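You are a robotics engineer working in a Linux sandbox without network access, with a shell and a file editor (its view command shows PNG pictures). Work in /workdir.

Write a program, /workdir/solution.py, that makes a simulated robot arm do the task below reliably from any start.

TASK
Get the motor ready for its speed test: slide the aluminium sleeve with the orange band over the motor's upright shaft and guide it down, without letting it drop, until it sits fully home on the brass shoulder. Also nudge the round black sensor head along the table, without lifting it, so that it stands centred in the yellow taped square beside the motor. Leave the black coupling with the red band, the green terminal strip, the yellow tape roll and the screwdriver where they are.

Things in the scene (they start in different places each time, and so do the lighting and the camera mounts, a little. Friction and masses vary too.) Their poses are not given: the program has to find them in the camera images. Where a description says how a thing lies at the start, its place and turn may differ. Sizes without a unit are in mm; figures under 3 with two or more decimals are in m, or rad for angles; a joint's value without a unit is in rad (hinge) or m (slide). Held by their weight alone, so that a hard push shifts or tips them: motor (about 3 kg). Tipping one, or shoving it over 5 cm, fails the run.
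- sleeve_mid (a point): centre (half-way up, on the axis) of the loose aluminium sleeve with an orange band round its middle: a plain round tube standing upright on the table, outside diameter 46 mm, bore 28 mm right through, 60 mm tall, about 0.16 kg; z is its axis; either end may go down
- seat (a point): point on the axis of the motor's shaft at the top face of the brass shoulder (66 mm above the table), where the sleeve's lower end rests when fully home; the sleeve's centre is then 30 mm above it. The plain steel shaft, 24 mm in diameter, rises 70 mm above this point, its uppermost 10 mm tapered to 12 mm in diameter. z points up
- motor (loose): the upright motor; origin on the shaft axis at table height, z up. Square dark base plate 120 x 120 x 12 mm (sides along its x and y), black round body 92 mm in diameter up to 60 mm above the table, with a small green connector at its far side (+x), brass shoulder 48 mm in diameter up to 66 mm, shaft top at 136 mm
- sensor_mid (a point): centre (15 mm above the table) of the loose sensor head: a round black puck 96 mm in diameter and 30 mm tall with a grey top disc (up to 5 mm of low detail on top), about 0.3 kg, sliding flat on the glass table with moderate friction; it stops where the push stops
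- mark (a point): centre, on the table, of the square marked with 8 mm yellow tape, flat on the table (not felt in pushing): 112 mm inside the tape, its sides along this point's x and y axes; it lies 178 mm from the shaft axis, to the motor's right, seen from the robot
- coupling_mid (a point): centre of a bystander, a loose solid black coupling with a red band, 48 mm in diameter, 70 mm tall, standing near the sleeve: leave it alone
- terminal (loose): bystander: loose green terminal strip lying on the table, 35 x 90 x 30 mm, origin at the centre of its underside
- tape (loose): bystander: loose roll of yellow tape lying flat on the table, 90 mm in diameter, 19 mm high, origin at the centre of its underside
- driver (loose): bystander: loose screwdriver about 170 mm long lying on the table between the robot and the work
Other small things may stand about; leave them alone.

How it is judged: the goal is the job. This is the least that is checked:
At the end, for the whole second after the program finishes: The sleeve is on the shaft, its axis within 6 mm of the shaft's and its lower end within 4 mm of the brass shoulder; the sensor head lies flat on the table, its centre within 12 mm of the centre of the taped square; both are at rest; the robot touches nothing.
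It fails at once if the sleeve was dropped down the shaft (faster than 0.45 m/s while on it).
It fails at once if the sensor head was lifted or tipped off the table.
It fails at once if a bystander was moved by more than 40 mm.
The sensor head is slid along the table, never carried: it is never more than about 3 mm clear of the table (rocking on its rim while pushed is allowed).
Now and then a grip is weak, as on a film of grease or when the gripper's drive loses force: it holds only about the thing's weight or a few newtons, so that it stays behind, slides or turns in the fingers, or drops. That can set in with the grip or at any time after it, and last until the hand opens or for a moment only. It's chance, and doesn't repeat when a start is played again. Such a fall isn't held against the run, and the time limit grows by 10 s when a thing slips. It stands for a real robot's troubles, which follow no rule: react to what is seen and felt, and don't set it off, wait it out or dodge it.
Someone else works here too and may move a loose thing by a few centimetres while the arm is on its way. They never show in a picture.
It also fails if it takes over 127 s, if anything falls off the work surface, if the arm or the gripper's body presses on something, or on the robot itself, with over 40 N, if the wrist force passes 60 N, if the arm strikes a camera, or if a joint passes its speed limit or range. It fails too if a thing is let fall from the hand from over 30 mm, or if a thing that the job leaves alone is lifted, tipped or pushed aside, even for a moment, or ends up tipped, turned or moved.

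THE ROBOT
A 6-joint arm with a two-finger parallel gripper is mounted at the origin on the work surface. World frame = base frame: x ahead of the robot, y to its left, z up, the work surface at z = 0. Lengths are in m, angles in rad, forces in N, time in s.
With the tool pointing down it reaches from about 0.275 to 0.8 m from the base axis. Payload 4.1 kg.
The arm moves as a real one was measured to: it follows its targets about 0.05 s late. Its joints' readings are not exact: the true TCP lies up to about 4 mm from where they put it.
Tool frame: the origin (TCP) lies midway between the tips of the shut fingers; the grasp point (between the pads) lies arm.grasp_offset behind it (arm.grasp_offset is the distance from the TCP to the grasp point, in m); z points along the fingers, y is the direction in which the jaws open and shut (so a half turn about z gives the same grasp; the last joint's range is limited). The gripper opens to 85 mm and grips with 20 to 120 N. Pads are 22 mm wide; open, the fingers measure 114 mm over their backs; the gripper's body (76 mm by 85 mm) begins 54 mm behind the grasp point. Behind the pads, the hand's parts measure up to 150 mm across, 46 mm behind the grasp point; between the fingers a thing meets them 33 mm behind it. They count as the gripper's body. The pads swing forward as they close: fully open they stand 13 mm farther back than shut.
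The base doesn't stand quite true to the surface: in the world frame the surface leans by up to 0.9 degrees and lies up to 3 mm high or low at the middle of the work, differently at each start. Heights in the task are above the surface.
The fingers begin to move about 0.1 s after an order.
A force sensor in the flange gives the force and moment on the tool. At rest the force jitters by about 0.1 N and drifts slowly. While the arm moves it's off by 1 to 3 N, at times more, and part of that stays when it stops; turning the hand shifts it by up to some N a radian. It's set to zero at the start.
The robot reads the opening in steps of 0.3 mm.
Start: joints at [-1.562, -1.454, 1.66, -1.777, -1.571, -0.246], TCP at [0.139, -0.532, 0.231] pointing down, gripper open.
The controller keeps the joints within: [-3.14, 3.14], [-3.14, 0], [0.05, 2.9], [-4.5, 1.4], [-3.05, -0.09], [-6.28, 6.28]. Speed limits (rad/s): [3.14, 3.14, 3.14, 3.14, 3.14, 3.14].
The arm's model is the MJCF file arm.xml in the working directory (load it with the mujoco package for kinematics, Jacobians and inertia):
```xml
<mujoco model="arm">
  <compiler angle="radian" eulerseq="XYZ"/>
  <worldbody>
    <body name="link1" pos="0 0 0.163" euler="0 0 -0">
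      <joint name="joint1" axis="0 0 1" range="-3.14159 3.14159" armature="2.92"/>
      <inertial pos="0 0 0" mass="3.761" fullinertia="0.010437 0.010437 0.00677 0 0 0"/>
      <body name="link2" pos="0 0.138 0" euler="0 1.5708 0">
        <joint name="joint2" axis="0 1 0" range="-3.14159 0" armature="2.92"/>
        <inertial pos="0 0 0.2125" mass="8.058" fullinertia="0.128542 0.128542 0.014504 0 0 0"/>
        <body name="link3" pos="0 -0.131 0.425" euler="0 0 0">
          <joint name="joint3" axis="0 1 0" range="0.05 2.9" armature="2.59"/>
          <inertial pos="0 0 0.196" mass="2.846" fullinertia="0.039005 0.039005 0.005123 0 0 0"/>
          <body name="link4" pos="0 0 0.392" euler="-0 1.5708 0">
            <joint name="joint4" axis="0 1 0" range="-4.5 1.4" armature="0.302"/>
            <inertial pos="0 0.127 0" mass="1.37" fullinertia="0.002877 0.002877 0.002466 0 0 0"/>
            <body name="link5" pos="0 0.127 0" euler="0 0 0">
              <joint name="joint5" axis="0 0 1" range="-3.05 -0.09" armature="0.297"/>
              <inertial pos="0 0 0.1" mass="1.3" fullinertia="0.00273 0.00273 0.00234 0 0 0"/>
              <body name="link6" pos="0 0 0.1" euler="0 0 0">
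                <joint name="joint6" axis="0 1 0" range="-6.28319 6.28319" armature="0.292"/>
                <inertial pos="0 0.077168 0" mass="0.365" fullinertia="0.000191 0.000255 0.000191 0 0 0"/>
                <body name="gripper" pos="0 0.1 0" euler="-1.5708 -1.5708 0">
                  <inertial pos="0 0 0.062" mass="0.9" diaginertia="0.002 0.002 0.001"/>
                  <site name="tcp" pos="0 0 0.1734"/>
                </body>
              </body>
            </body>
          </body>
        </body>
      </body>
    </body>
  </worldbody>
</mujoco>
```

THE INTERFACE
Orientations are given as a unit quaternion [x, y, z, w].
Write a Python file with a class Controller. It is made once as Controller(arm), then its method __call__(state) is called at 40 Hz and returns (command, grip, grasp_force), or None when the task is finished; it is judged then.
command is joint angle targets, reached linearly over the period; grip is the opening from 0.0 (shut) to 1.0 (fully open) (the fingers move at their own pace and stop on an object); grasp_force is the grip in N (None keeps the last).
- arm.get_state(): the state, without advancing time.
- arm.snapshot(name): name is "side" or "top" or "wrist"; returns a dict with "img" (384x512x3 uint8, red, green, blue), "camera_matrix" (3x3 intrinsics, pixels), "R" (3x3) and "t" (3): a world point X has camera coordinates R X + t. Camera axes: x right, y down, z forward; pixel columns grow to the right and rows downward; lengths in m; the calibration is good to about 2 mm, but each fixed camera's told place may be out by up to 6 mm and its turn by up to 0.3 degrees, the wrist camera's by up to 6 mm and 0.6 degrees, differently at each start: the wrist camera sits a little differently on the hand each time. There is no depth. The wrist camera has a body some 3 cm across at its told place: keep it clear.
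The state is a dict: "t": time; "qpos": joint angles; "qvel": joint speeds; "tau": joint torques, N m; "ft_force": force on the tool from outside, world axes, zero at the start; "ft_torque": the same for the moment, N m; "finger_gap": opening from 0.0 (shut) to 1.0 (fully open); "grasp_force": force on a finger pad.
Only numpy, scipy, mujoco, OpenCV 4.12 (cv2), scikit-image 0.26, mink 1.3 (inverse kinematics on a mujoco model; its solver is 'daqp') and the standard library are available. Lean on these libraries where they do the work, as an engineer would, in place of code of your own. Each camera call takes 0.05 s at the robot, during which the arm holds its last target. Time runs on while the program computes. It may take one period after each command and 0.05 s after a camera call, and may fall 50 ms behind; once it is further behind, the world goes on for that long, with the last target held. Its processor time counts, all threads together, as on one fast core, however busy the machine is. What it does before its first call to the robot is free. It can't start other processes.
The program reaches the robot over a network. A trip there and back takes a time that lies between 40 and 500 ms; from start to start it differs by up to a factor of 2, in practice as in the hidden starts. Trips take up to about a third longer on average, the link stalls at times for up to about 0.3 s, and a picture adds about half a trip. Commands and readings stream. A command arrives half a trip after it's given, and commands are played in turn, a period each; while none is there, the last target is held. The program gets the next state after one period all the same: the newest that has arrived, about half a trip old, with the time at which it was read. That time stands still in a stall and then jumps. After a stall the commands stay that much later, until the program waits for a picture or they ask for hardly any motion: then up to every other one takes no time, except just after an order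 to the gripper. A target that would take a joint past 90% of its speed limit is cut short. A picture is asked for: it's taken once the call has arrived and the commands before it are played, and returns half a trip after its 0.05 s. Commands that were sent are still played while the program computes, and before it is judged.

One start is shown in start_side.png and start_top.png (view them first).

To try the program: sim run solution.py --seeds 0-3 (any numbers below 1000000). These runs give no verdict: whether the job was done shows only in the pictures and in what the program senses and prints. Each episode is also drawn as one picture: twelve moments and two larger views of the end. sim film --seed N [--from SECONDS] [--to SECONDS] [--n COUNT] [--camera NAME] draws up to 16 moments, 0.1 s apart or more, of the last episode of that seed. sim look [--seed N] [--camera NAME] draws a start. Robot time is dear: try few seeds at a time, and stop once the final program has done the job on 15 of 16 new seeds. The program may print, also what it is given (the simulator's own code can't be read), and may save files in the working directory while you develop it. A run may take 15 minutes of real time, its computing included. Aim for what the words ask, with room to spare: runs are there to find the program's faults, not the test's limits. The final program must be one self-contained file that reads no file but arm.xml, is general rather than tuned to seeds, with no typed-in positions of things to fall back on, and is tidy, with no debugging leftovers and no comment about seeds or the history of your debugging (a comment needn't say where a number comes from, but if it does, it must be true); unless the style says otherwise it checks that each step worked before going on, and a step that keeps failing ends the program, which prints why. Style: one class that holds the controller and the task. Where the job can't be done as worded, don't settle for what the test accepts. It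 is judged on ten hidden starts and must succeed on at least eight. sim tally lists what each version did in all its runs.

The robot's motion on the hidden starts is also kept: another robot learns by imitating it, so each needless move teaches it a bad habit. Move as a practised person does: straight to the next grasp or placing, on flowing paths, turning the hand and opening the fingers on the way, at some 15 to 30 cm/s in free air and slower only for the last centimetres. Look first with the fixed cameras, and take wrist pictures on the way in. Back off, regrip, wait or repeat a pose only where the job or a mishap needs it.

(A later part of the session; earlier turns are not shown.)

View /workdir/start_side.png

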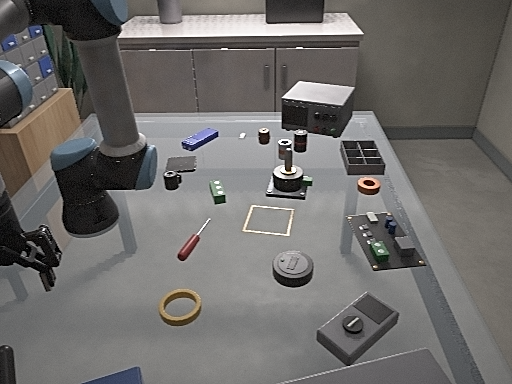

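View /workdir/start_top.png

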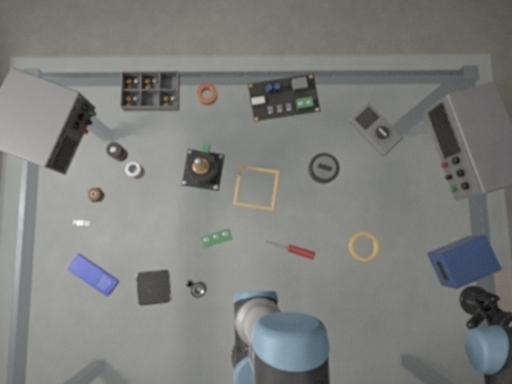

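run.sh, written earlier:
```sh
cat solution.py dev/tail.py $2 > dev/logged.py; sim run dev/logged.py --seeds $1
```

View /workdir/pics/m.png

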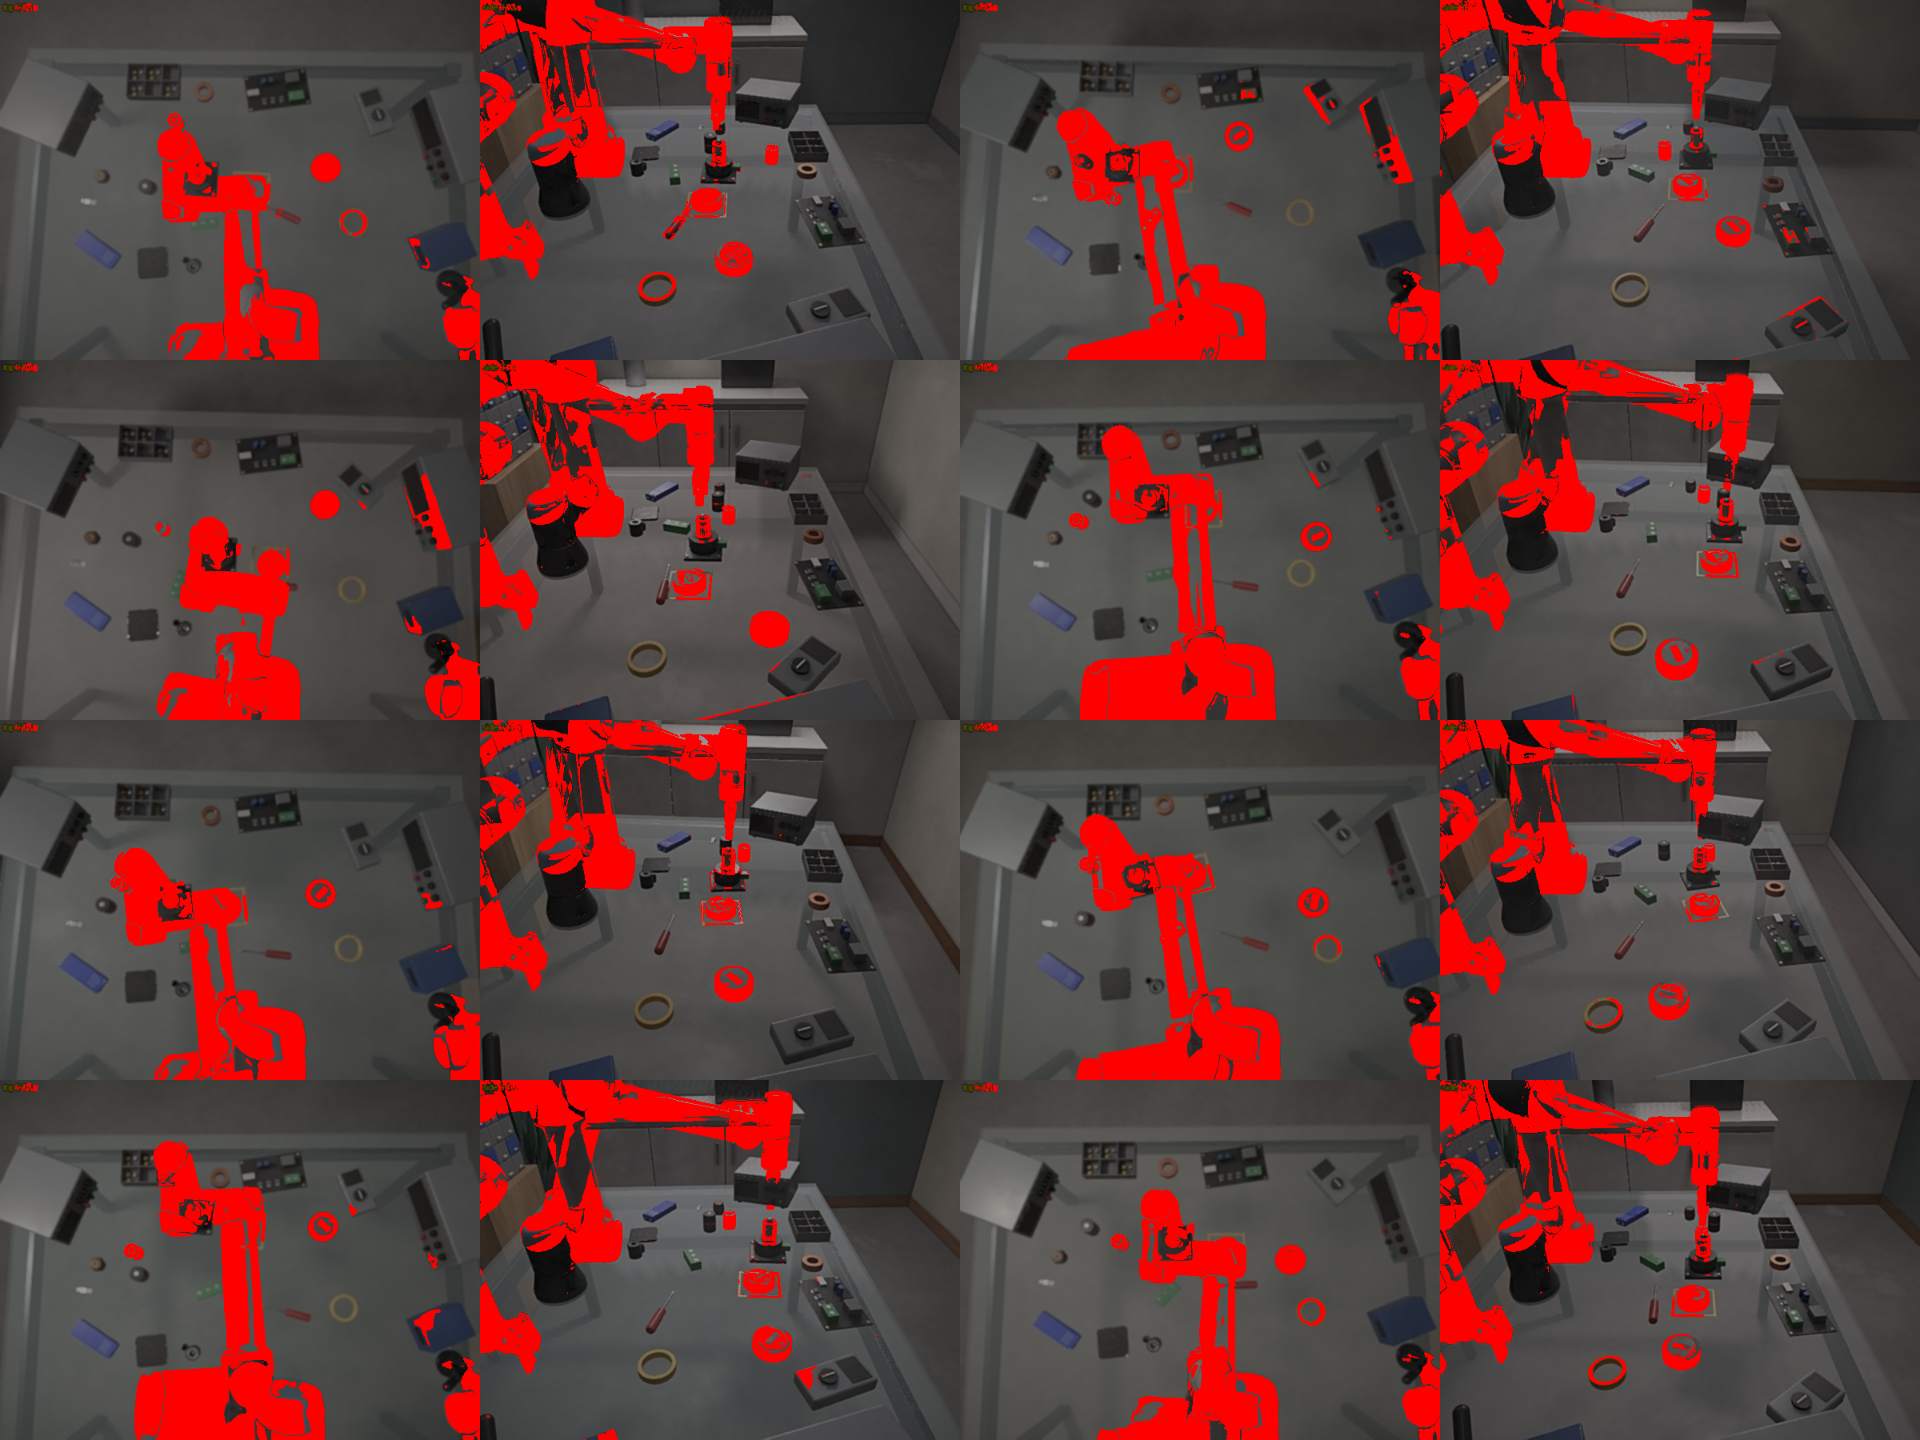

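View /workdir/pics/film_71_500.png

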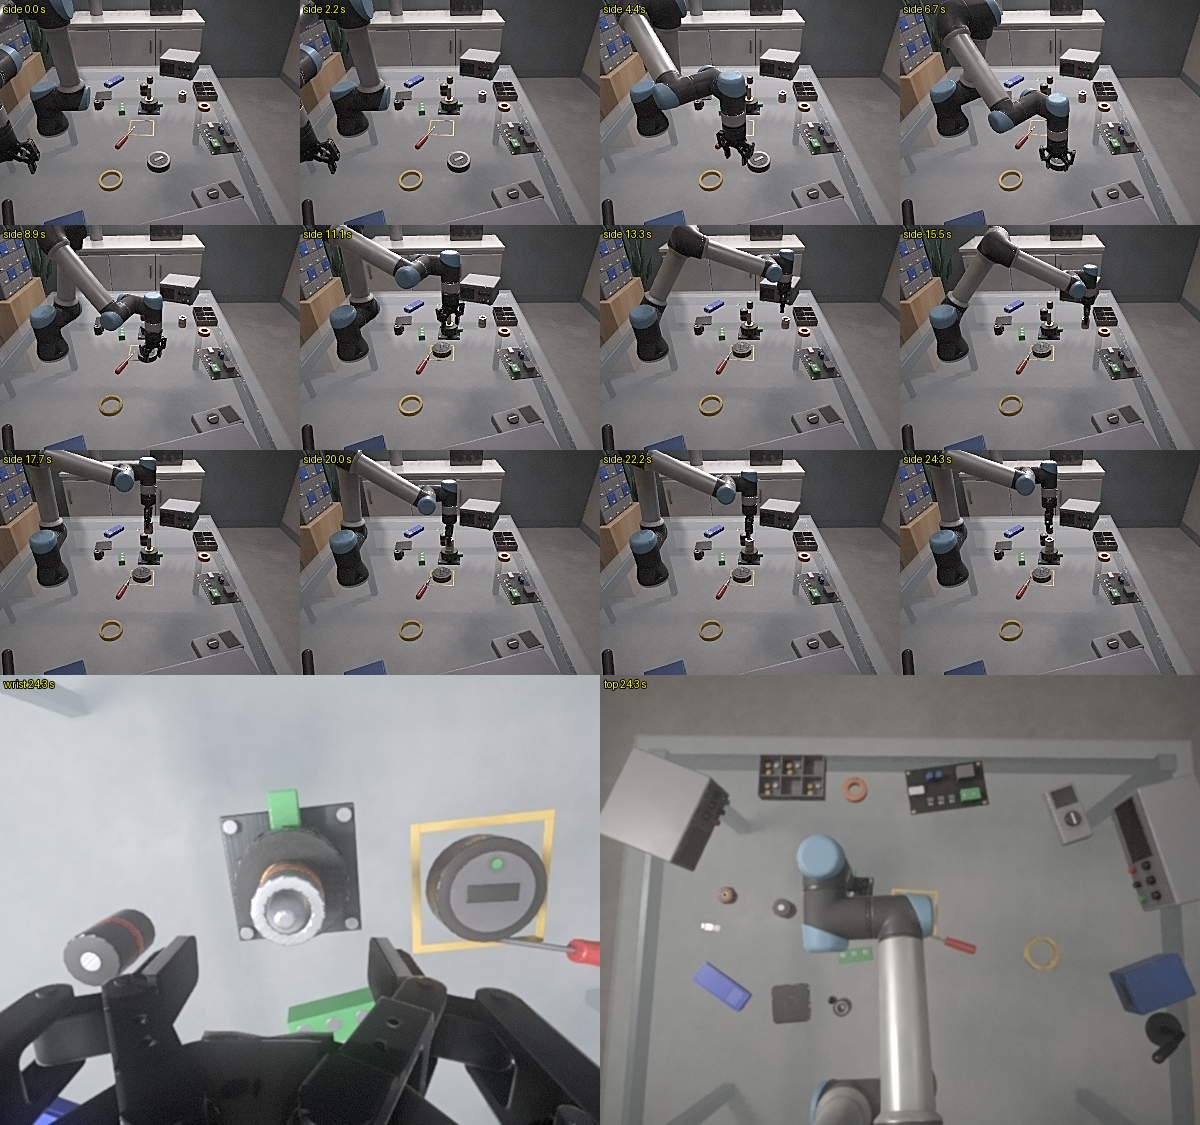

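```bash
cd /workdir && cat solution.py
```

```bash
cd /workdir && ls data | head -100; cat dev/t3.py; cat dev/grab.py; cat dev/run.sh; cat dev/off.py; sim tally | tail -40
```

```text
"""Nudge the sensor head into its taped square, then seat the sleeve on the motor shaft.

The fixed cameras give the layout.  The wrist camera, calibrated against the finger pads,
measures each thing just before it is touched and checks each result.

A hand pose is (x, y, z, yaw, pitch): the TCP, the heading of the tool's x axis (the camera's
side) and a tilt about the jaw axis.  A thing's pose is (x, y, z, roll, pitch, yaw) of the centre
of its underside.  Units are m, rad, N and s.
"""
import cv2
import mink
import mujoco
import numpy as np
from scipy import ndimage
from scipy.optimize import least_squares
from scipy.spatial import cKDTree
from scipy.spatial.transform import Rotation

# Things
SLEEVE_R, BORE_R, SLEEVE_H = 0.023, 0.014, 0.060
BAND_Z = (0.022, 0.038)
PUCK_R, PUCK_H = 0.048, 0.030
PLATE_HALF, PLATE_H, BODY_R, BODY_H = 0.060, 0.012, 0.046, 0.060
SHOULDER_R, SEAT_H, SHAFT_R, SHAFT_H = 0.024, 0.066, 0.012, 0.136
MARK_INNER, MARK_OUTER, MARK_DISTANCE = 0.056, 0.064, 0.178
DRIVER_LENGTH = 0.170
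# Rounded edges make these outlines differ a little from the true sizes (measured in wrist pictures).
SEEN_PUCK_R, SEEN_PLATE_HALF, SEEN_SLEEVE_R, SEEN_BORE_R = 0.04675, 0.0593, 0.0220, 0.0143

# Hand
STROKE, PAD_HALF, FINGER_THICK = 0.085, 0.011, 0.015
PUSH_GAP, GRASP_GAP, NARROW_GAP = 0.060, 0.072, 0.060
GRIP_FORCE, WEAK_GRIP = 20.0, 10.0
LEAN = np.pi / 4        # a lying sleeve is taken at -LEAN and so stands upright at +LEAN
GRASP_HEIGHT = 0.047    # grasp point above the sleeve's lower end: the shaft's tip clears the palm
PUSH_HEIGHT = 0.007     # TCP above the table; the part-open fingers end a few mm higher
PUCK_LEAD = PAD_HALF + np.sqrt(PUCK_R**2 - (PUSH_GAP / 2)**2)   # TCP to the pushed puck's centre

# Motion
PERIOD = 0.025
FAST, NEAR, PUSH, TOUCH = 0.28, 0.14, 0.12, 0.04     # speeds
OVERTRAVEL = 0.0015     # how far the stiff arm may press on before a contact is reported
ACCELERATION = 0.7
EASY_REACH = (0.32, 0.76)           # distances from the base axis
METRIC = np.array([1, 1, 1, 0.17, 0.35])     # path length per unit of each hand coordinate
CLEAR_HEIGHT = SHAFT_H + 0.045      # TCP height for passing over the motor
LOOK_HEIGHT = 0.10                  # and over everything else
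BUMP_FORCE, JAM_FORCE, CONTACT_FORCE = 25.0, 10.0, 3.5
PUCK_TOLERANCE = 0.005
GOOD_SLEEVE_FIT = 0.4
ATTEMPTS = 4
UP = np.array([0, 0, 1.0, 0, 0])

# Plan views cover the arm's reach; rows run along x and columns along y.
CELL, PLAN_ORIGIN, PLAN_SHAPE = 0.002, np.array([0.15, -0.6]), (350, 600)

# Kinds of edge: weights on the (light, yellow, red) step to the left of a stroke, and whether
# the step may have either sign.
DARK, YELLOW, BRASS, ORANGE, ANY = (-1, 0, 0, 0), (0, 1.5, 0, 0), (0.6, 0.6, 0, 0), (0, 1, 1, 0), (1.5, 0, 0, 1)


class Controller:
    def __init__(self, arm):
        self.arm = arm
        self.model = mujoco.MjModel.from_xml_path("arm.xml")
        self.data = mujoco.MjData(self.model)
        self.joints = mink.Configuration(self.model)
        self.reach_task = mink.FrameTask("tcp", "site", 1.0, 1.0)
        self.state = self.pose = self.steps = None
        self.gap = STROKE
        self.camera_in_hand = None      # the wrist camera's told pose in the tool frame
        self.mount_error = np.eye(4)    # tool frame as the told camera sees it
        self.heights = []               # measured table heights: (x, y, z, sigma)
        self.layout_is_rough = True     # until the overhead camera's error has been measured
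        self.lag = 0.0                  # from a command to the reading of its effect
        self.obstacles = None           # xy points of everything seen standing on the table
        self.motor = self.mark = self.puck = self.sleeve = None
        self.held = None                # the gripped sleeve's frame in the tool frame

    def __call__(self, state):
        self.state = state
        if self.steps is None:
            q = state["qpos"]
            self.joints.update(q)
            self.pose = np.r_[self.measured_hand()[:3, 3], q[0] - q[5], 0.0]
            self.steps = self.job()
        try:
            next(self.steps)
        except StopIteration:
            return None
        except RuntimeError as reason:
            self.say(f"giving up: {reason}")
            return None
        self.solve_ik(self.joints, self.pose)
        return self.joints.q.copy(), self.gap / STROKE, GRIP_FORCE

    def say(self, text):
        print(f"{self.state['t']:5.1f} s  {text}")

    # ------------------------------------------------------------------ the task

    def job(self):
        self.survey()
        placed = seated = False
        for _ in range(ATTEMPTS + 1):
            if not placed:
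                yield from self.place_puck()
            if not seated:
                yield from self.place_sleeve()
            view = yield from self.look_at_result()
            placed, seated = self.puck_is_placed(view), self.seated_sleeve(view) is not None
            if placed and seated:
                self.say("done: the sleeve is seen seated and the sensor head centred")
                return
            if not seated:
                yield from self.search_for_sleeve()
                seated = self.on_shaft(self.sleeve)
        raise RuntimeError("the finished work keeps failing its check")

    def survey(self):
        """Find everything with the fixed cameras and calibrate the wrist camera."""
        start = self.state["t"]
        top, side = self.look("top"), self.look("side")
        self.calibrate_wrist_camera()
        self.lag = (self.state["t"] - start) / 3
        self.motor = self.find_motor(top)
        self.mark = self.find_mark(top)
        self.puck = self.find_puck(top)
        self.sleeve = self.find_standing_sleeve(top, side)
        self.obstacles = self.find_obstacles(top)
        self.say(f"motor {self.mm(self.motor[:2])}, square {self.mm(self.mark[:2])}, "
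                 f"sensor head {self.mm(self.puck[:2])}, sleeve {self.mm(self.sleeve[:2])}")

    def place_puck(self):
        """Push the puck home, cradled between the two part-open fingers."""
        cradled = False
        for _ in range(ATTEMPTS):
            if cradled:
                legs = [(self.pose + np.r_[self.puck_goal() - self.puck[:2], 0, 0, 0], TOUCH)]
            else:
                yield from self.travel(self.push_route()[0] + 0.06 * UP, PUSH_GAP)
                yield from self.look_at_puck()
                if self.puck_error() < PUCK_TOLERANCE:
                    return
                route = self.push_route()
                if self.layout_is_rough:    # stop short, to see the square before the last stretch
                    route = route[:max(3, len(route) - 2)]
                legs = [(route[0] + 0.035 * UP, NEAR), (route[0], NEAR), (route[1], TOUCH)]
                legs += [(pose, PUSH) for pose in route[2:]]
            if not (yield from self.move(legs, blend=0.012, until=self.force_exceeds(BUMP_FORCE))):
                self.say("the push met an obstruction")
                cradled = False
                continue
            ahead = self.heading(self.pose[3])
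            cradle = self.pose[:2] + PUCK_LEAD * ahead
            self.puck[:2] = cradle
            yield from self.look_at_puck()
            if self.puck_error() < PUCK_TOLERANCE:
                return
            cradled = (self.pose[2] < PUCK_H and np.linalg.norm(self.puck[:2] - cradle) < 0.005
                       and (self.puck_goal() - self.puck[:2]) @ ahead > 0.7 * self.puck_error())
        raise RuntimeError("the sensor head will not go into the square")

    def look_at_puck(self):
        if not self.measure_puck(self.look("wrist")):
            yield from self.travel(self.pose + 0.06 * UP)
            if not self.measure_puck(self.look("wrist")):
                raise RuntimeError("the sensor head is not where it was seen")

    def place_sleeve(self):
        for _ in range(ATTEMPTS + 1):
            if (yield from self.pick_sleeve()) and (yield from self.carry_sleeve()) \
                    and (yield from self.slide_sleeve_on()):
                return
            yield from self.search_for_sleeve()
            if self.on_shaft(self.sleeve):
                return
        raise RuntimeError("the sleeve could not be brought onto the shaft")

    def pick_sleeve(self):
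        """Look at the sleeve on the way in, then take it by what is to be its upper half."""
        lying = self.is_lying(self.sleeve)
        choose_grasp = self.lying_grasp if lying else self.standing_grasp
        grasp = choose_grasp()
        gap = NARROW_GAP if lying else GRASP_GAP
        above = np.r_[grasp[:2], self.table(grasp) + LOOK_HEIGHT, grasp[3], 0]
        if lying or np.linalg.norm(above[:3] - self.pose[:3]) > 0.04:   # else it was just found from here
            yield from self.travel(above, gap)
            if not self.measure_sleeve(self.look("wrist")):
                return False
            grasp = choose_grasp()
        self.gap = gap
        backward = -np.r_[self.hand_frame(grasp)[:3, 2], 0, 0]
        legs = [(grasp + 0.055 * backward + (0.025 * UP if lying else 0), NEAR), (grasp, NEAR)]
        if not (yield from self.move(legs, blend=0.012, until=self.force_exceeds(BUMP_FORCE))):
            self.say("the fingers met something on the way down")
            return False
        self.held = np.linalg.inv(self.hand_frame(grasp)) @ self.frame(self.sleeve)
        if self.held[2, 2] > 0:     # the end nearer the hand is the top
            self.held = self.held @ self.frame([0, 0, SLEEVE_H, 0, np.pi, 0])
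        return (yield from self.close_on_sleeve())

    def carry_sleeve(self):
        """Bring the sleeve upright over the shaft, stopping to look if the grip gives way."""
        pick = self.pose
        speed = FAST if abs(pick[4]) < 0.1 else NEAR
        gives_way = self.grip_is_weak
        while True:
            hover = self.hand_for_upright(np.r_[self.motor[:2], self.table(self.motor) + SHAFT_H + 0.03])
            over = np.r_[self.pose[:2], hover[2], self.pose[3:] + 0.3 * (hover[3:] - self.pose[3:])]
            if (yield from self.move([(over, speed), (hover, speed)], until=gives_way)):
                return True
            self.say("the grip gave way")
            if self.sleeve_lost() or not self.measure_held_sleeve(self.look("wrist")):
                return False
            overlap = SLEEVE_H - self.held[2, 3]
            if (self.grip_is_weak() or overlap < 0.018) and np.linalg.norm(self.pose[:2] - pick[:2]) < 0.05:
                yield from self.put_back(pick)
                return False
            gives_way = self.sleeve_lost

    def put_back(self, pick):
        """Lower a badly held sleeve to where it was taken from, for a fresh grip."""
        ends = self.apply(self.hand_frame(pick) @ self.held, np.array([[0, 0, 0], [0, 0, SLEEVE_H]]))
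        rest = pick + (self.sleeve[2] - ends[:, 2].min()) * UP
        legs = [(np.r_[rest[:2], self.pose[2], rest[3:]], NEAR), (rest + 0.012 * UP, NEAR), (rest, TOUCH / 2)]
        pressed = self.force_exceeds(JAM_FORCE)
        yield from self.move(legs, blend=0.02, until=lambda: pressed() or self.sleeve_lost())

    def slide_sleeve_on(self):
        """Line the sleeve up with the shaft by eye, lower it and let go once it sits."""
        hover = self.pose
        for _ in range(ATTEMPTS):
            view = self.look("wrist")
            if not self.measure_held_sleeve(view):
                return False
            if not self.measure_motor(view):
                self.say("the motor is not where it was seen")
                yield from self.move([(self.pose + 0.03 * UP, NEAR)])
                continue
            if (yield from self.lower_onto_shaft()):
                yield from self.release()
                return True
            if self.sleeve_lost():
                return False
            self.say("the sleeve caught on the shaft")
            yield from self.move([(np.r_[self.pose[:2], hover[2], self.pose[3:]], NEAR)])
        raise RuntimeError("the sleeve cannot be lined up with the shaft")

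    def lower_onto_shaft(self):
        """Guide the sleeve down until the shoulder is felt.  False if it is blocked or lost."""
        foot = self.motor[:3] + [0, 0, SEAT_H]
        entry = SHAFT_H - SEAT_H
        creep = np.clip(OVERTRAVEL / self.lag, 0.002, 0.005)
        stages = [(entry + 0.012, NEAR), (entry + 0.003, NEAR), (entry - 0.012, TOUCH),
                  (0.010, 2 * TOUCH), (0.003, TOUCH / 2), (-0.0055, creep)]     # (height, speed down to it)
        rest = self.state["ft_force"].copy()
        jammed = self.force_exceeds(JAM_FORCE, rest)

        def height():
            return self.measured_hand()[2, 3] - seat[2]

        def sits():
            return height() < 0.007 and self.state["ft_force"][2] - rest[2] > CONTACT_FORCE

        def must_stop():
            return sits() or jammed() or self.sleeve_lost() or self.grip_is_weak() != was_weak

        for _ in range(ATTEMPTS):
            seat, was_weak = self.hand_for_upright(foot), self.grip_is_weak()
            legs = [(seat + h * UP, speed) for h, speed in stages if seat[2] + h < self.pose[2]]
            if (yield from self.move(legs, blend=0.004, until=must_stop)):
                self.say("the shoulder was not felt: the sleeve may have slid home in the fingers")
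                return True
            at_contact = np.r_[self.pose[:2], self.measured_hand()[2, 3] - 0.0005, self.pose[3:]]
            if sits():
                self.say(f"shoulder felt {self.mm(height())} from the expected height")
                self.pose = at_contact      # take back the overtravel
                return True
            force = self.state["ft_force"] - rest
            self.say(f"stopped {self.mm(height())} above the seat: force {force.round(1)} N, "
                     f"{self.state['grasp_force']:.0f} N on the pad")
            sideways = np.linalg.norm(force[:2])
            pressing = jammed() and force[2] > 2 * sideways
            if pressing:
                yield from self.move([(at_contact, NEAR)])
            elif jammed():
                give = 0.0012 * force[:2] / sideways
                foot[:2] += give
                yield from self.move([(self.pose + np.r_[give, 0, 0, 0], TOUCH)])
            if not self.measure_held_sleeve(self.look("wrist")):
                return False
            if pressing and self.pose[2] - self.hand_for_upright(foot)[2] > 0.02:
                return False
        return False

    def search_for_sleeve(self):
        """Let go, and look for the sleeve from ever further off."""
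        if self.gap == 0:
            yield from self.release()
        here = self.pose
        close = CLEAR_HEIGHT + 0.02 if np.linalg.norm(here[:2] - self.motor[:2]) < 0.12 else LOOK_HEIGHT
        viewpoints = [np.r_[here[:2], max(here[2], close), here[3], 0]]
        for swing, radius in ((0, np.linalg.norm(here[:2]) - 0.04), (0, 0.35), (0.5, 0.55), (-0.6, 0.55)):
< truncated lines 305-767 >
...-turn, 0, turn}]
        sigma = [.05, .05, .004, 0, 0, 2 * turn]
        pose, quality = self.fit(view, outline, guesses, sigma, reach, hidden_by=hidden_by)
        if quality < 0.55:      # the table may be higher or lower here than expected
            guesses = [np.r_[pose[:2], guess[2] + rise, pose[3:]] for rise in (-0.008, -0.004, 0.004, 0.008)]
            other, other_quality = self.fit(view, outline, guesses, sigma, 0.006, hidden_by=hidden_by)
            if other_quality > quality + 0.1:
                pose, quality = other, other_quality
        if quality < least_quality:
            return None
        self.heights.append(np.r_[pose[:2], pose[2] - above_table, z_sigma])
        pose[2] = self.table(pose) + above_table
        return self.fit(view, outline, [pose], [.01, .01, 0, 0, 0, 2 * turn], 0.002, hidden_by=hidden_by)[0]

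    def measure_held_sleeve(self, view):
        """Update how the sleeve sits in the fingers, where it may have slid or turned.  False if it is gone."""
        if self.sleeve_lost():
            self.say("the sleeve is no longer in the hand")
            return False
        hand, bare_view = view["hand"], dict(view, hand=None)
        expected = self.pose_of(hand @ self.held, self.pose[3])
        pivot = np.array([0, 0, -self.arm.grasp_offset])
        guesses = []
        for tilt in np.arange(-3, 4) * 0.12:
            turned = self.frame(np.r_[pivot, 0, tilt, 0]) @ self.frame(np.r_[-pivot, 0, 0, 0]) @ self.held
            guesses += [self.pose_of(hand @ turned, self.pose[3]) - [0, 0, slide, 0, 0, 0]
                        for slide in np.arange(0, 0.026, 0.005)]
        pose, quality = self.fit(bare_view, self.sleeve_outline, [expected], [.003, .003, .003, 0, .03, 0], 0.004)
        moved, moved_quality = self.fit(bare_view, self.sleeve_outline, guesses, [.003, .003, .003, 0, .06, 0],
                                        0.004, finalists=4)
        if moved_quality > quality + 0.08:
            pose, quality = moved, moved_quality
        if quality < 0.3:
            self.say("the held sleeve shows poorly: going by where it was gripped")
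            return True
        if abs(pose[2] - expected[2]) < 0.004 and abs(pose[4] - expected[4]) < 0.05:
            pose[2], pose[4] = (pose[2] + expected[2]) / 2, expected[4]     # unmoved, within the noise
            pose = self.fit(bare_view, self.sleeve_outline, [pose], [.003, .003, 0, 0, 0, 0], 0.002, step=0.001)[0]
        self.held = np.linalg.inv(hand) @ self.frame(pose)
        self.say(f"sleeve's foot at {self.mm(self.held[:3, 3])} in the hand")
        return True

    def table(self, where):
        """Height of the table: a plane through the measurements, drawn toward level at zero."""
        rows = np.array(self.heights).reshape(-1, 4)
        design = np.c_[np.ones(len(rows)), rows[:, :2] - where[:2]] / rows[:, 3:]
        prior = np.diag([1 / 0.005, 1 / 0.008, 1 / 0.008])
        return np.linalg.lstsq(np.vstack([design, prior]), np.r_[rows[:, 2] / rows[:, 3], 0, 0, 0])[0][0]

    def look(self, name):
        """A picture as (light, yellow, red) relative to the table, with the camera's pose."""
        shot = self.arm.snapshot(name)
        self.state = self.arm.get_state()
        image = shot["img"]
        camera, hand = np.eye(4), None
        camera[:3, :3], camera[:3, 3] = shot["R"], shot["t"]
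        small = cv2.resize(image, None, fx=0.25, fy=0.25, interpolation=cv2.INTER_AREA)
        if name == "wrist":
            if self.camera_in_hand is None:
                self.camera_in_hand = camera @ self.measured_hand()
            hand = np.linalg.inv(camera) @ self.camera_in_hand
            camera = self.camera_in_hand @ self.mount_error @ np.linalg.inv(hand)
            table = np.percentile(small[:len(small) * 3 // 5], 60, axis=(0, 1))
        else:
            table = cv2.resize(cv2.medianBlur(small, 21), image.shape[1::-1])
        ratio = cv2.GaussianBlur(image.astype(np.float32), (0, 0), 0.7) / (table + 1.0)
        features = cv2.transform(ratio, np.array([[1 / 3, 1 / 3, 1 / 3], [0.5, 0.5, -1], [1, -1, 0]]))
        return dict(features=features.astype(np.float32), K=shot["camera_matrix"], camera=camera, hand=hand)

    # ------------------------------------------------------------------ fitting outlines to edges

    def fit(self, view, outline, guesses, sigma, reach, step=0.002, hidden_by=(), finalists=1):
        """Pose at which an outline best lies on the picture's edges, and the share of it that does.

        Each guess is shifted over a grid within `reach`; the best finalists are then refined.
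        """
        span = np.arange(-reach, reach + step / 2, step)
        offsets = np.array([(x, y, 0) for x in span for y in span], np.float32)
        starts = []
        for guess in guesses:
            _, points, normals, kinds, shown = self.trace(view, outline, guess, hidden_by)
            pixels = self.project(view, points[::2].astype(np.float32) + offsets[:, None])
            steps = np.clip(self.edge_step(view, pixels, 2.0 * normals[::2], kinds[::2]), -0.1, 0.2)
            scores = (steps * shown[::2] if hidden_by else steps).mean(1)
            starts.append((scores.max(), guess + np.r_[offsets[scores.argmax()], 0, 0, 0]))
        starts.sort(key=lambda start: -start[0])
        results = [self.refine(view, outline, pose, np.array(sigma, float), hidden_by)
                   for _, pose in starts[:finalists]]
        return max(results, key=lambda result: result[1])

    def refine(self, view, outline, prior, sigma, hidden_by):
        """Robust least squares on the nearby edges, over the coordinates with a nonzero prior `sigma`."""
        pose, free = prior.copy(), sigma > 0
        for window in (4.0, 2.5, 1.5):
            local, points, normals, kinds, shown = self.trace(view, outline, pose, hidden_by)
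            across = np.arange(-window, window + 0.05, 0.125)[:, None, None]
            pixels = self.project(view, points) + across * normals
            steps = self.edge_step(view, pixels, 0.8 * normals, kinds)
            strongest = steps.argmax(0)
            found = shown & (steps.max(0) > 0.04) & (strongest > 0) & (strongest < len(across) - 1)
            edges = pixels[strongest, np.arange(len(points))][found]
            if found.sum() < 12:
                return pose, 0.0

            def residuals(values):
                trial = pose.copy()
                trial[free] = values
                seen = self.project(view, self.apply(self.frame(trial), local[found]))
                return np.r_[((seen - edges) * normals[found]).sum(1), (trial - prior)[free] / sigma[free]]

            result = least_squares(residuals, pose[free], loss="soft_l1", f_scale=0.5, x_scale=sigma[free],
                                   max_nfev=12)
            pose[free] = result.x
        return pose, np.sum(np.abs(result.fun[:found.sum()]) < 1.0) / len(points)

    def trace(self, view, outline, pose, hidden_by):
        """An outline's own and world points, their leftward image normals, edge kinds and visibility."""
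        frame = self.frame(pose)
        strokes = outline(self.apply(np.linalg.inv(view["camera"] @ frame), np.zeros(3)))
        local = np.vstack([line[keep] for line, _, keep in strokes])
        tangents = np.vstack([np.gradient(line, axis=0)[keep] for line, _, keep in strokes])
        kinds = np.vstack([np.tile(kind, (len(line), 1))[keep] for line, kind, keep in strokes])
        points = self.apply(frame, local)
        pixels = self.project(view, points)
        along = self.project(view, self.apply(frame, local + 0.01 * tangents)) - pixels
        normals = along[:, ::-1] * [1, -1] / np.linalg.norm(along, axis=1, keepdims=True)
        shown = self.in_picture(view, pixels) & ~self.shadowed(view, points, hidden_by)
        if view["hand"] is not None:
            to_hand = np.linalg.inv(view["hand"])
            eye = self.apply(to_hand @ np.linalg.inv(view["camera"]), np.zeros(3))
            rays = self.apply(to_hand, points) - eye
            x, y, _ = (eye + rays * (-0.015 - eye[2]) / rays[:, 2:]).T     # where they pass the pad tips
            shown &= (x > PAD_HALF + 0.004) | ((np.abs(y) < self.opening() / 2 - 0.002) & (x > -0.024))
        return local, points, normals, kinds.astype(np.float32), shown

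    def shadowed(self, view, points, cylinders):
        """Which points are hidden behind upright cylinders, each (foot, radius, height)."""
        eye = self.apply(np.linalg.inv(view["camera"]), np.zeros(3))
        hidden = np.zeros(len(points), bool)
        for foot, radius, height in cylinders:
            for z in foot[2] + np.linspace(0, height, 5):
                crossing = eye + (points - eye) * (z - eye[2]) / (points[:, 2:] - eye[2])
                hidden |= np.linalg.norm(crossing[:, :2] - foot[:2], axis=1) < radius
        return hidden

    @staticmethod
    def in_picture(view, pixels):
        return ((pixels > 3) & (pixels < np.array(view["features"].shape[1::-1]) - 4)).all(1)

    @staticmethod
    def sample(view, pixels):
        return cv2.remap(view["features"], pixels.astype(np.float32), None, cv2.INTER_LINEAR,
                         borderMode=cv2.BORDER_REPLICATE)

    def edge_step(self, view, pixels, reach, kinds):
        left, right = self.sample(view, pixels + reach), self.sample(view, pixels - reach)
        step = np.einsum("...nc,nc->...n", left - right, kinds[:, :3])
        return np.where(kinds[:, 3] > 0, np.abs(step), step)

    # An outline lists strokes (points, kind of edge, which points to use) as seen from `eye`,
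    # all in the thing's own frame.  Circles and squares run anticlockwise, the inside on their left.

    def puck_outline(self, eye):
        bottom, top = self.circle(SEEN_PUCK_R, 0, 96), self.circle(SEEN_PUCK_R, PUCK_H, 96)
        facing = top[:, :2] @ eye[:2] > PUCK_R**2
        return [(top, DARK, ~facing), (bottom, DARK, facing)]

    def mark_outline(self, eye, blur=0.0):
        return ([(side[::-1], YELLOW, slice(None)) for side in self.square(MARK_INNER - blur, 0, 0.048)]
                + [(side, YELLOW, slice(None)) for side in self.square(MARK_OUTER + blur, 0, 0.056)])

    def motor_outline(self, eye):
        def past(line, radius, height):
            crossing = line + (eye - line) * (height - line[:, 2:]) / (eye[2] - line[:, 2:])
            rays = np.linspace(line, crossing, 6)
            return np.linalg.norm(rays[..., :2], axis=2).min(0) > radius + 0.002

        shoulder = self.circle(SHOULDER_R, SEAT_H, 64)
        strokes = [(shoulder, BRASS, past(shoulder, SHAFT_R, SHAFT_H))]
        for side in self.square(SEEN_PLATE_HALF, PLATE_H, 0.054):
            if side.mean(0)[:2] @ eye[:2] > PLATE_HALF**2:
                side[:, 2] = 0
            by_connector = (side[:, 0] > BODY_R) & (np.abs(side[:, 1]) < 0.02)
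            strokes.append((side, DARK, past(side, BODY_R, BODY_H) & ~by_connector))
        return strokes

    def sleeve_outline(self, eye):
        lower, upper = (self.circle(SLEEVE_R, z, 48) for z in BAND_Z)
        facing = lower[:, :2] @ eye[:2] > 1.3 * SLEEVE_R**2
        strokes = [(lower, ORANGE, facing), (upper[::-1], ORANGE, facing[::-1])]
        for z, end_on in ((0, eye[2] < -0.03), (SLEEVE_H, eye[2] > SLEEVE_H + 0.03)):
            if end_on:
                strokes += [(self.circle(radius, z, 48), ANY, slice(None)) for radius in (SEEN_SLEEVE_R, SEEN_BORE_R)]
            else:
                strokes.append((self.circle(SEEN_SLEEVE_R, z, 48), ANY, facing))
        distance = np.linalg.norm(eye[:2])
        if distance > 2 * SLEEVE_R:     # the band's flanks
            for side in (1, -1):
                flank = SLEEVE_R * self.heading(self.bearing(eye) + side * np.arccos(SLEEVE_R / distance))
                line = np.linspace(np.r_[flank, BAND_Z[0] + 0.002], np.r_[flank, BAND_Z[1] - 0.002], 6)
                strokes.append((line[::side], ORANGE, slice(None)))
        return strokes

    @staticmethod
    def pads_outline(eye):
        """Silhouette of the open pads' tips in the tool frame, measured with a calibrated wrist camera."""
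        x, inner, outer, z = 0.0098, STROKE / 2, STROKE / 2 + 0.0074, -0.0145
        right = [np.linspace((x, outer, z - 0.006), (x, outer, z - 0.001), 6),
                 np.linspace((x, outer - 0.0015, z), (x, inner + 0.0015, z), 10),
                 np.linspace((x - 0.003, inner, z), (0.003 - x, inner, z), 14),
                 np.linspace((-x, inner, z - 0.003), (-x, inner, z - 0.010), 8)]
        left = [line[::-1] * [1, -1, 1] for line in right]
        return [(line, DARK, slice(None)) for line in right + left]

    @staticmethod
    def circle(radius, z, count):
        angles = np.arange(count) * 2 * np.pi / count
        return np.c_[radius * np.cos(angles), radius * np.sin(angles), np.full(count, z)]

    @staticmethod
    def square(half, z, extent):
        side = np.linspace((half, -extent, z), (half, extent, z), 20)
        return [Rotation.from_euler("z", k * np.pi / 2).apply(side) for k in range(4)]

    # ------------------------------------------------------------------ geometry

    def solve_ik(self, joints, pose, iterations=2):
        self.reach_task.set_target(mink.SE3.from_matrix(self.hand_frame(pose)))
        for _ in range(iterations):
            joints.integrate_inplace(mink.solve_ik(joints, [self.reach_task], 1.0, "daqp", damping=1e-5), 1.0)

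    def measured_hand(self):
        self.data.qpos[:] = self.state["qpos"]
        mujoco.mj_kinematics(self.model, self.data)
        hand, tcp = np.eye(4), self.data.site("tcp")
        hand[:3, :3], hand[:3, 3] = tcp.xmat.reshape(3, 3), tcp.xpos
        return hand

    def hand_frame(self, pose):
        return self.frame([*pose[:3], np.pi, pose[4], pose[3]])

    @staticmethod
    def frame(pose):
        matrix = np.eye(4)
        matrix[:3, :3], matrix[:3, 3] = Rotation.from_euler("xyz", pose[3:]).as_matrix(), pose[:3]
        return matrix

    def pose_of(self, frame, yaw):
        """Pose of a round thing whose axis leans only along the heading yaw."""
        return np.r_[frame[:3, 3], 0, np.arctan2(frame[:2, 2] @ self.heading(yaw), frame[2, 2]), yaw]

    @staticmethod
    def apply(frame, points):
        return points @ frame[:3, :3].T + frame[:3, 3]

    @staticmethod
    def project(view, points):
        matrix = (view["K"] @ view["camera"][:3]).astype(points.dtype)
        rays = points @ matrix[:, :3].T + matrix[:, 3]
        return rays[..., :2] / rays[..., 2:]

    @staticmethod
    def heading(yaw):
        return np.stack([np.cos(yaw), np.sin(yaw)], axis=-1)

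    @staticmethod
    def bearing(vector):
        return np.arctan2(vector[..., 1], vector[..., 0])

    @staticmethod
    def nearest_turn(yaw, centre=np.pi / 2):
        return centre + (yaw - centre + np.pi) % (2 * np.pi) - np.pi

    @staticmethod
    def mm(length):
        return ", ".join(f"{1000 * value:.1f}" for value in np.atleast_1d(length)) + " mm"
```

```text
calib.pkl
g1799221263710.pkl
g1799221263803.pkl
g1799221263959.pkl
g1799221264302.pkl
g1799221267570.pkl
g1799221267648.pkl
g1799221268583.pkl
g1799221268813.pkl
g1799221271574.pkl
g1799221272067.pkl
g1799221272614.pkl
g1799221273052.pkl
g1799221275961.pkl
g1799221276284.pkl
g1799221276845.pkl
g1799221277787.pkl
g1799221280270.pkl
g1799221280724.pkl
g1799221280787.pkl
g1799221282145.pkl
old
r202599550.pkl
r202957412.pkl
r202962421.pkl
r202971934.pkl
r206277435.pkl
r206317380.pkl
r206328480.pkl
r206450615.pkl
r206499863.pkl
r206557704.pkl
r207187656.pkl
r207232911.pkl
r209786025.pkl
r210063829.pkl
r210068998.pkl
r213891789.pkl
r214257353.pkl
r214540526.pkl
r214775550.pkl
r215856428.pkl
from off import *
I=[]
for f in sorted(glob.glob('data/g*.pkl'))+sorted(glob.glob('data/old/g*.pkl')):
    c=make(pickle.load(open(f,'rb')));c.say=lambda t:0;op=c.peak;M=[];Q=[];of=c.fit
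    def pk(sc):
        xy,v=op(sc);s2=sc.copy();k=((xy-S.PLAN_ORIGIN)/S.CELL).round().astype(int);cv2.circle(s2,(int(k[1]),int(k[0])),20,-9,-1);M.append('%.2f/%.2f'%(v,s2.max()));return xy,v
    def fit(*a,**k):r=of(*a,**k);Q.append(round(float(r[1]),2));return r
    c.peak=pk;c.fit=fit;c.survey();r=c.push_route();g=c.standing_grasp()
    cen=np.array([p[:2]+S.PUCK_LEAD*c.heading(p[3]) for p in r[1:]])
    print(M,Q,'bend %.2f puck room %d finger %d | grasp yaw %.2f room %d'%(r[0][3]-r[-1][3],(c.clearance(cen)-.048)*1e3,c.clearance(np.vstack([c.finger_points(p,.06) for p in r]))*1e3,g[3],c.clearance(c.finger_points(g,.072))*1e3))
    im=np.ascontiguousarray(c.plan(c.look('top'),c.arm.d['top']['img'],.01)[...,::-1])
    def dr(P,col):
        k=np.round((P-S.PLAN_ORIGIN)/S.CELL).astype(int).clip(0,[349,599]);im[k[:,0],k[:,1]]=col
    dr(c.obstacles.data[::3],(255,0,255))
    for p in r:dr(c.finger_points(p,.06),(0,255,0))
    for a in(0,.002):dr(c.finger_points(g,.072)+a,(0,255,0))
    I.append(im[::-1,::-1][50:290,30:560])
cv2.imwrite('pics/m2.png',np.vstack([np.hstack(I[i:i+3]) for i in range(0,21,3)]))
import numpy as np, pickle, time, os
class Controller:
    def __init__(s, arm):
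        s.arm=arm; print([a for a in dir(arm) if not a.startswith('_')], arm.grasp_offset)
    def __call__(s, st):
        print(st)
        d={}
        for n in ('top','side','wrist'):
            d[n]=s.arm.snapshot(n); print(n, s.arm.get_state()['t'], {k:v for k,v in d[n].items() if k!='img'}, -d[n]['R'].T@d[n]['t'])
        d['st']=st
        pickle.dump(d,open('data/g%d.pkl'%(time.time_ns()//1000000),'wb'))
        return None
cat solution.py dev/tail.py $2 > dev/logged.py; sim run dev/logged.py --seeds $1
import sys,pickle,glob,time,cv2,numpy as np
sys.path.insert(0,'/workdir')
import solution as S
np.set_printoptions(precision=4,suppress=True,linewidth=170)
class Arm:
    grasp_offset=.0187
    def __init__(s,d):s.d=d
    def snapshot(s,n):return s.d[n]
    def get_state(s):return s.d['st']
def make(d):
    c=S.Controller(Arm(d));c.state=d['st'];q=c.state['qpos'];c.joints.update(q);c.pose=np.r_[c.measured_hand()[:3,3],q[0]-q[5],0];return c
if __name__=='__main__':
  I=[]
  for f in sorted(glob.glob('data/g*.pkl')):
    c=make(pickle.load(open(f,'rb')));t=time.process_time();c.survey();r=c.push_route();g=c.standing_grasp()
    print('   ',round(time.process_time()-t,2),c.mount_error[:3,3]*1e3,c.motor[5].round(2),c.mark[5].round(2),np.linalg.norm(c.mark[:2]-c.motor[:2]).round(4),(r[0][3]-r[-1][3]).round(2),g[3].round(2))
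    im=np.ascontiguousarray(c.plan(c.look('top'),c.arm.d['top']['img'],.01)[...,::-1])
    def dr(P,col):
        k=np.round((P-S.PLAN_ORIGIN)/S.CELL).astype(int).clip(0,[349,599]);im[k[:,0],k[:,1]]=col
    dr(c.obstacles.data,(255,0,255))
    for p in r:dr(c.finger_points(p,.06),(0,255,0))
    dr(c.finger_points(g,.072),(0,255,0))
    I.append(im[::-1,::-1][30:330])
  I.append(I[0]*0);cv2.imwrite('pics/m.png',np.vstack([np.hstack(I[i:i+3]) for i in range(0,15,3)]))
version 1, dev/grab.py: 34 runs, on seeds 0-13,300-319; peak wrist force 0 N, highest fall 0 mm, largest shift of a thing to be left alone 0 mm
version 2, dev/calib.py: 1 runs, on seeds 0; peak wrist force 22 N, highest fall 0 mm, largest shift of a thing to be left alone 0 mm
version 3, dev/logged.py: 4 runs, on seeds 0-2; peak wrist force 42 N, highest fall 0 mm, largest shift of a thing to be left alone 0 mm
version 4, dev/logged.py: 6 runs, on seeds 3-8; peak wrist force 18 N, highest fall 0 mm, largest shift of a thing to be left alone 0 mm
version 5, dev/logged.py: 2 runs, on seeds 6-7; peak wrist force 26 N, highest fall 3 mm, largest shift of a thing to be left alone 0 mm
version 6, dev/logged.py: 1 runs, on seeds 9; peak wrist force 60 N, highest fall 0 mm, largest shift of a thing to be left alone 0 mm
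version 7, dev/logged.py: 3 runs, on seeds 10-12; peak wrist force 19 N, highest fall 125 mm, largest shift of a thing to be left alone 2 mm
version 8, solution.py: 8 runs, on seeds 100-107; peak wrist force 19 N, highest fall 0 mm, largest shift of a thing to be left alone 0 mm
version 9, dev/logged.py: 5 runs, on seeds 300,304,306,309,506; peak wrist force 18 N, highest fall 0 mm, largest shift of a thing to be left alone 0 mm
version 10, solution.py: 8 runs, on seeds 500-507; peak wrist force 20 N, highest fall 0 mm, largest shift of a thing to be left alone 17 mm
version 11, solution.py as it stands: 17 runs, on seeds 506,600-615; peak wrist force 22 N, highest fall 0 mm, largest shift of a thing to be left alone 0 mm
```

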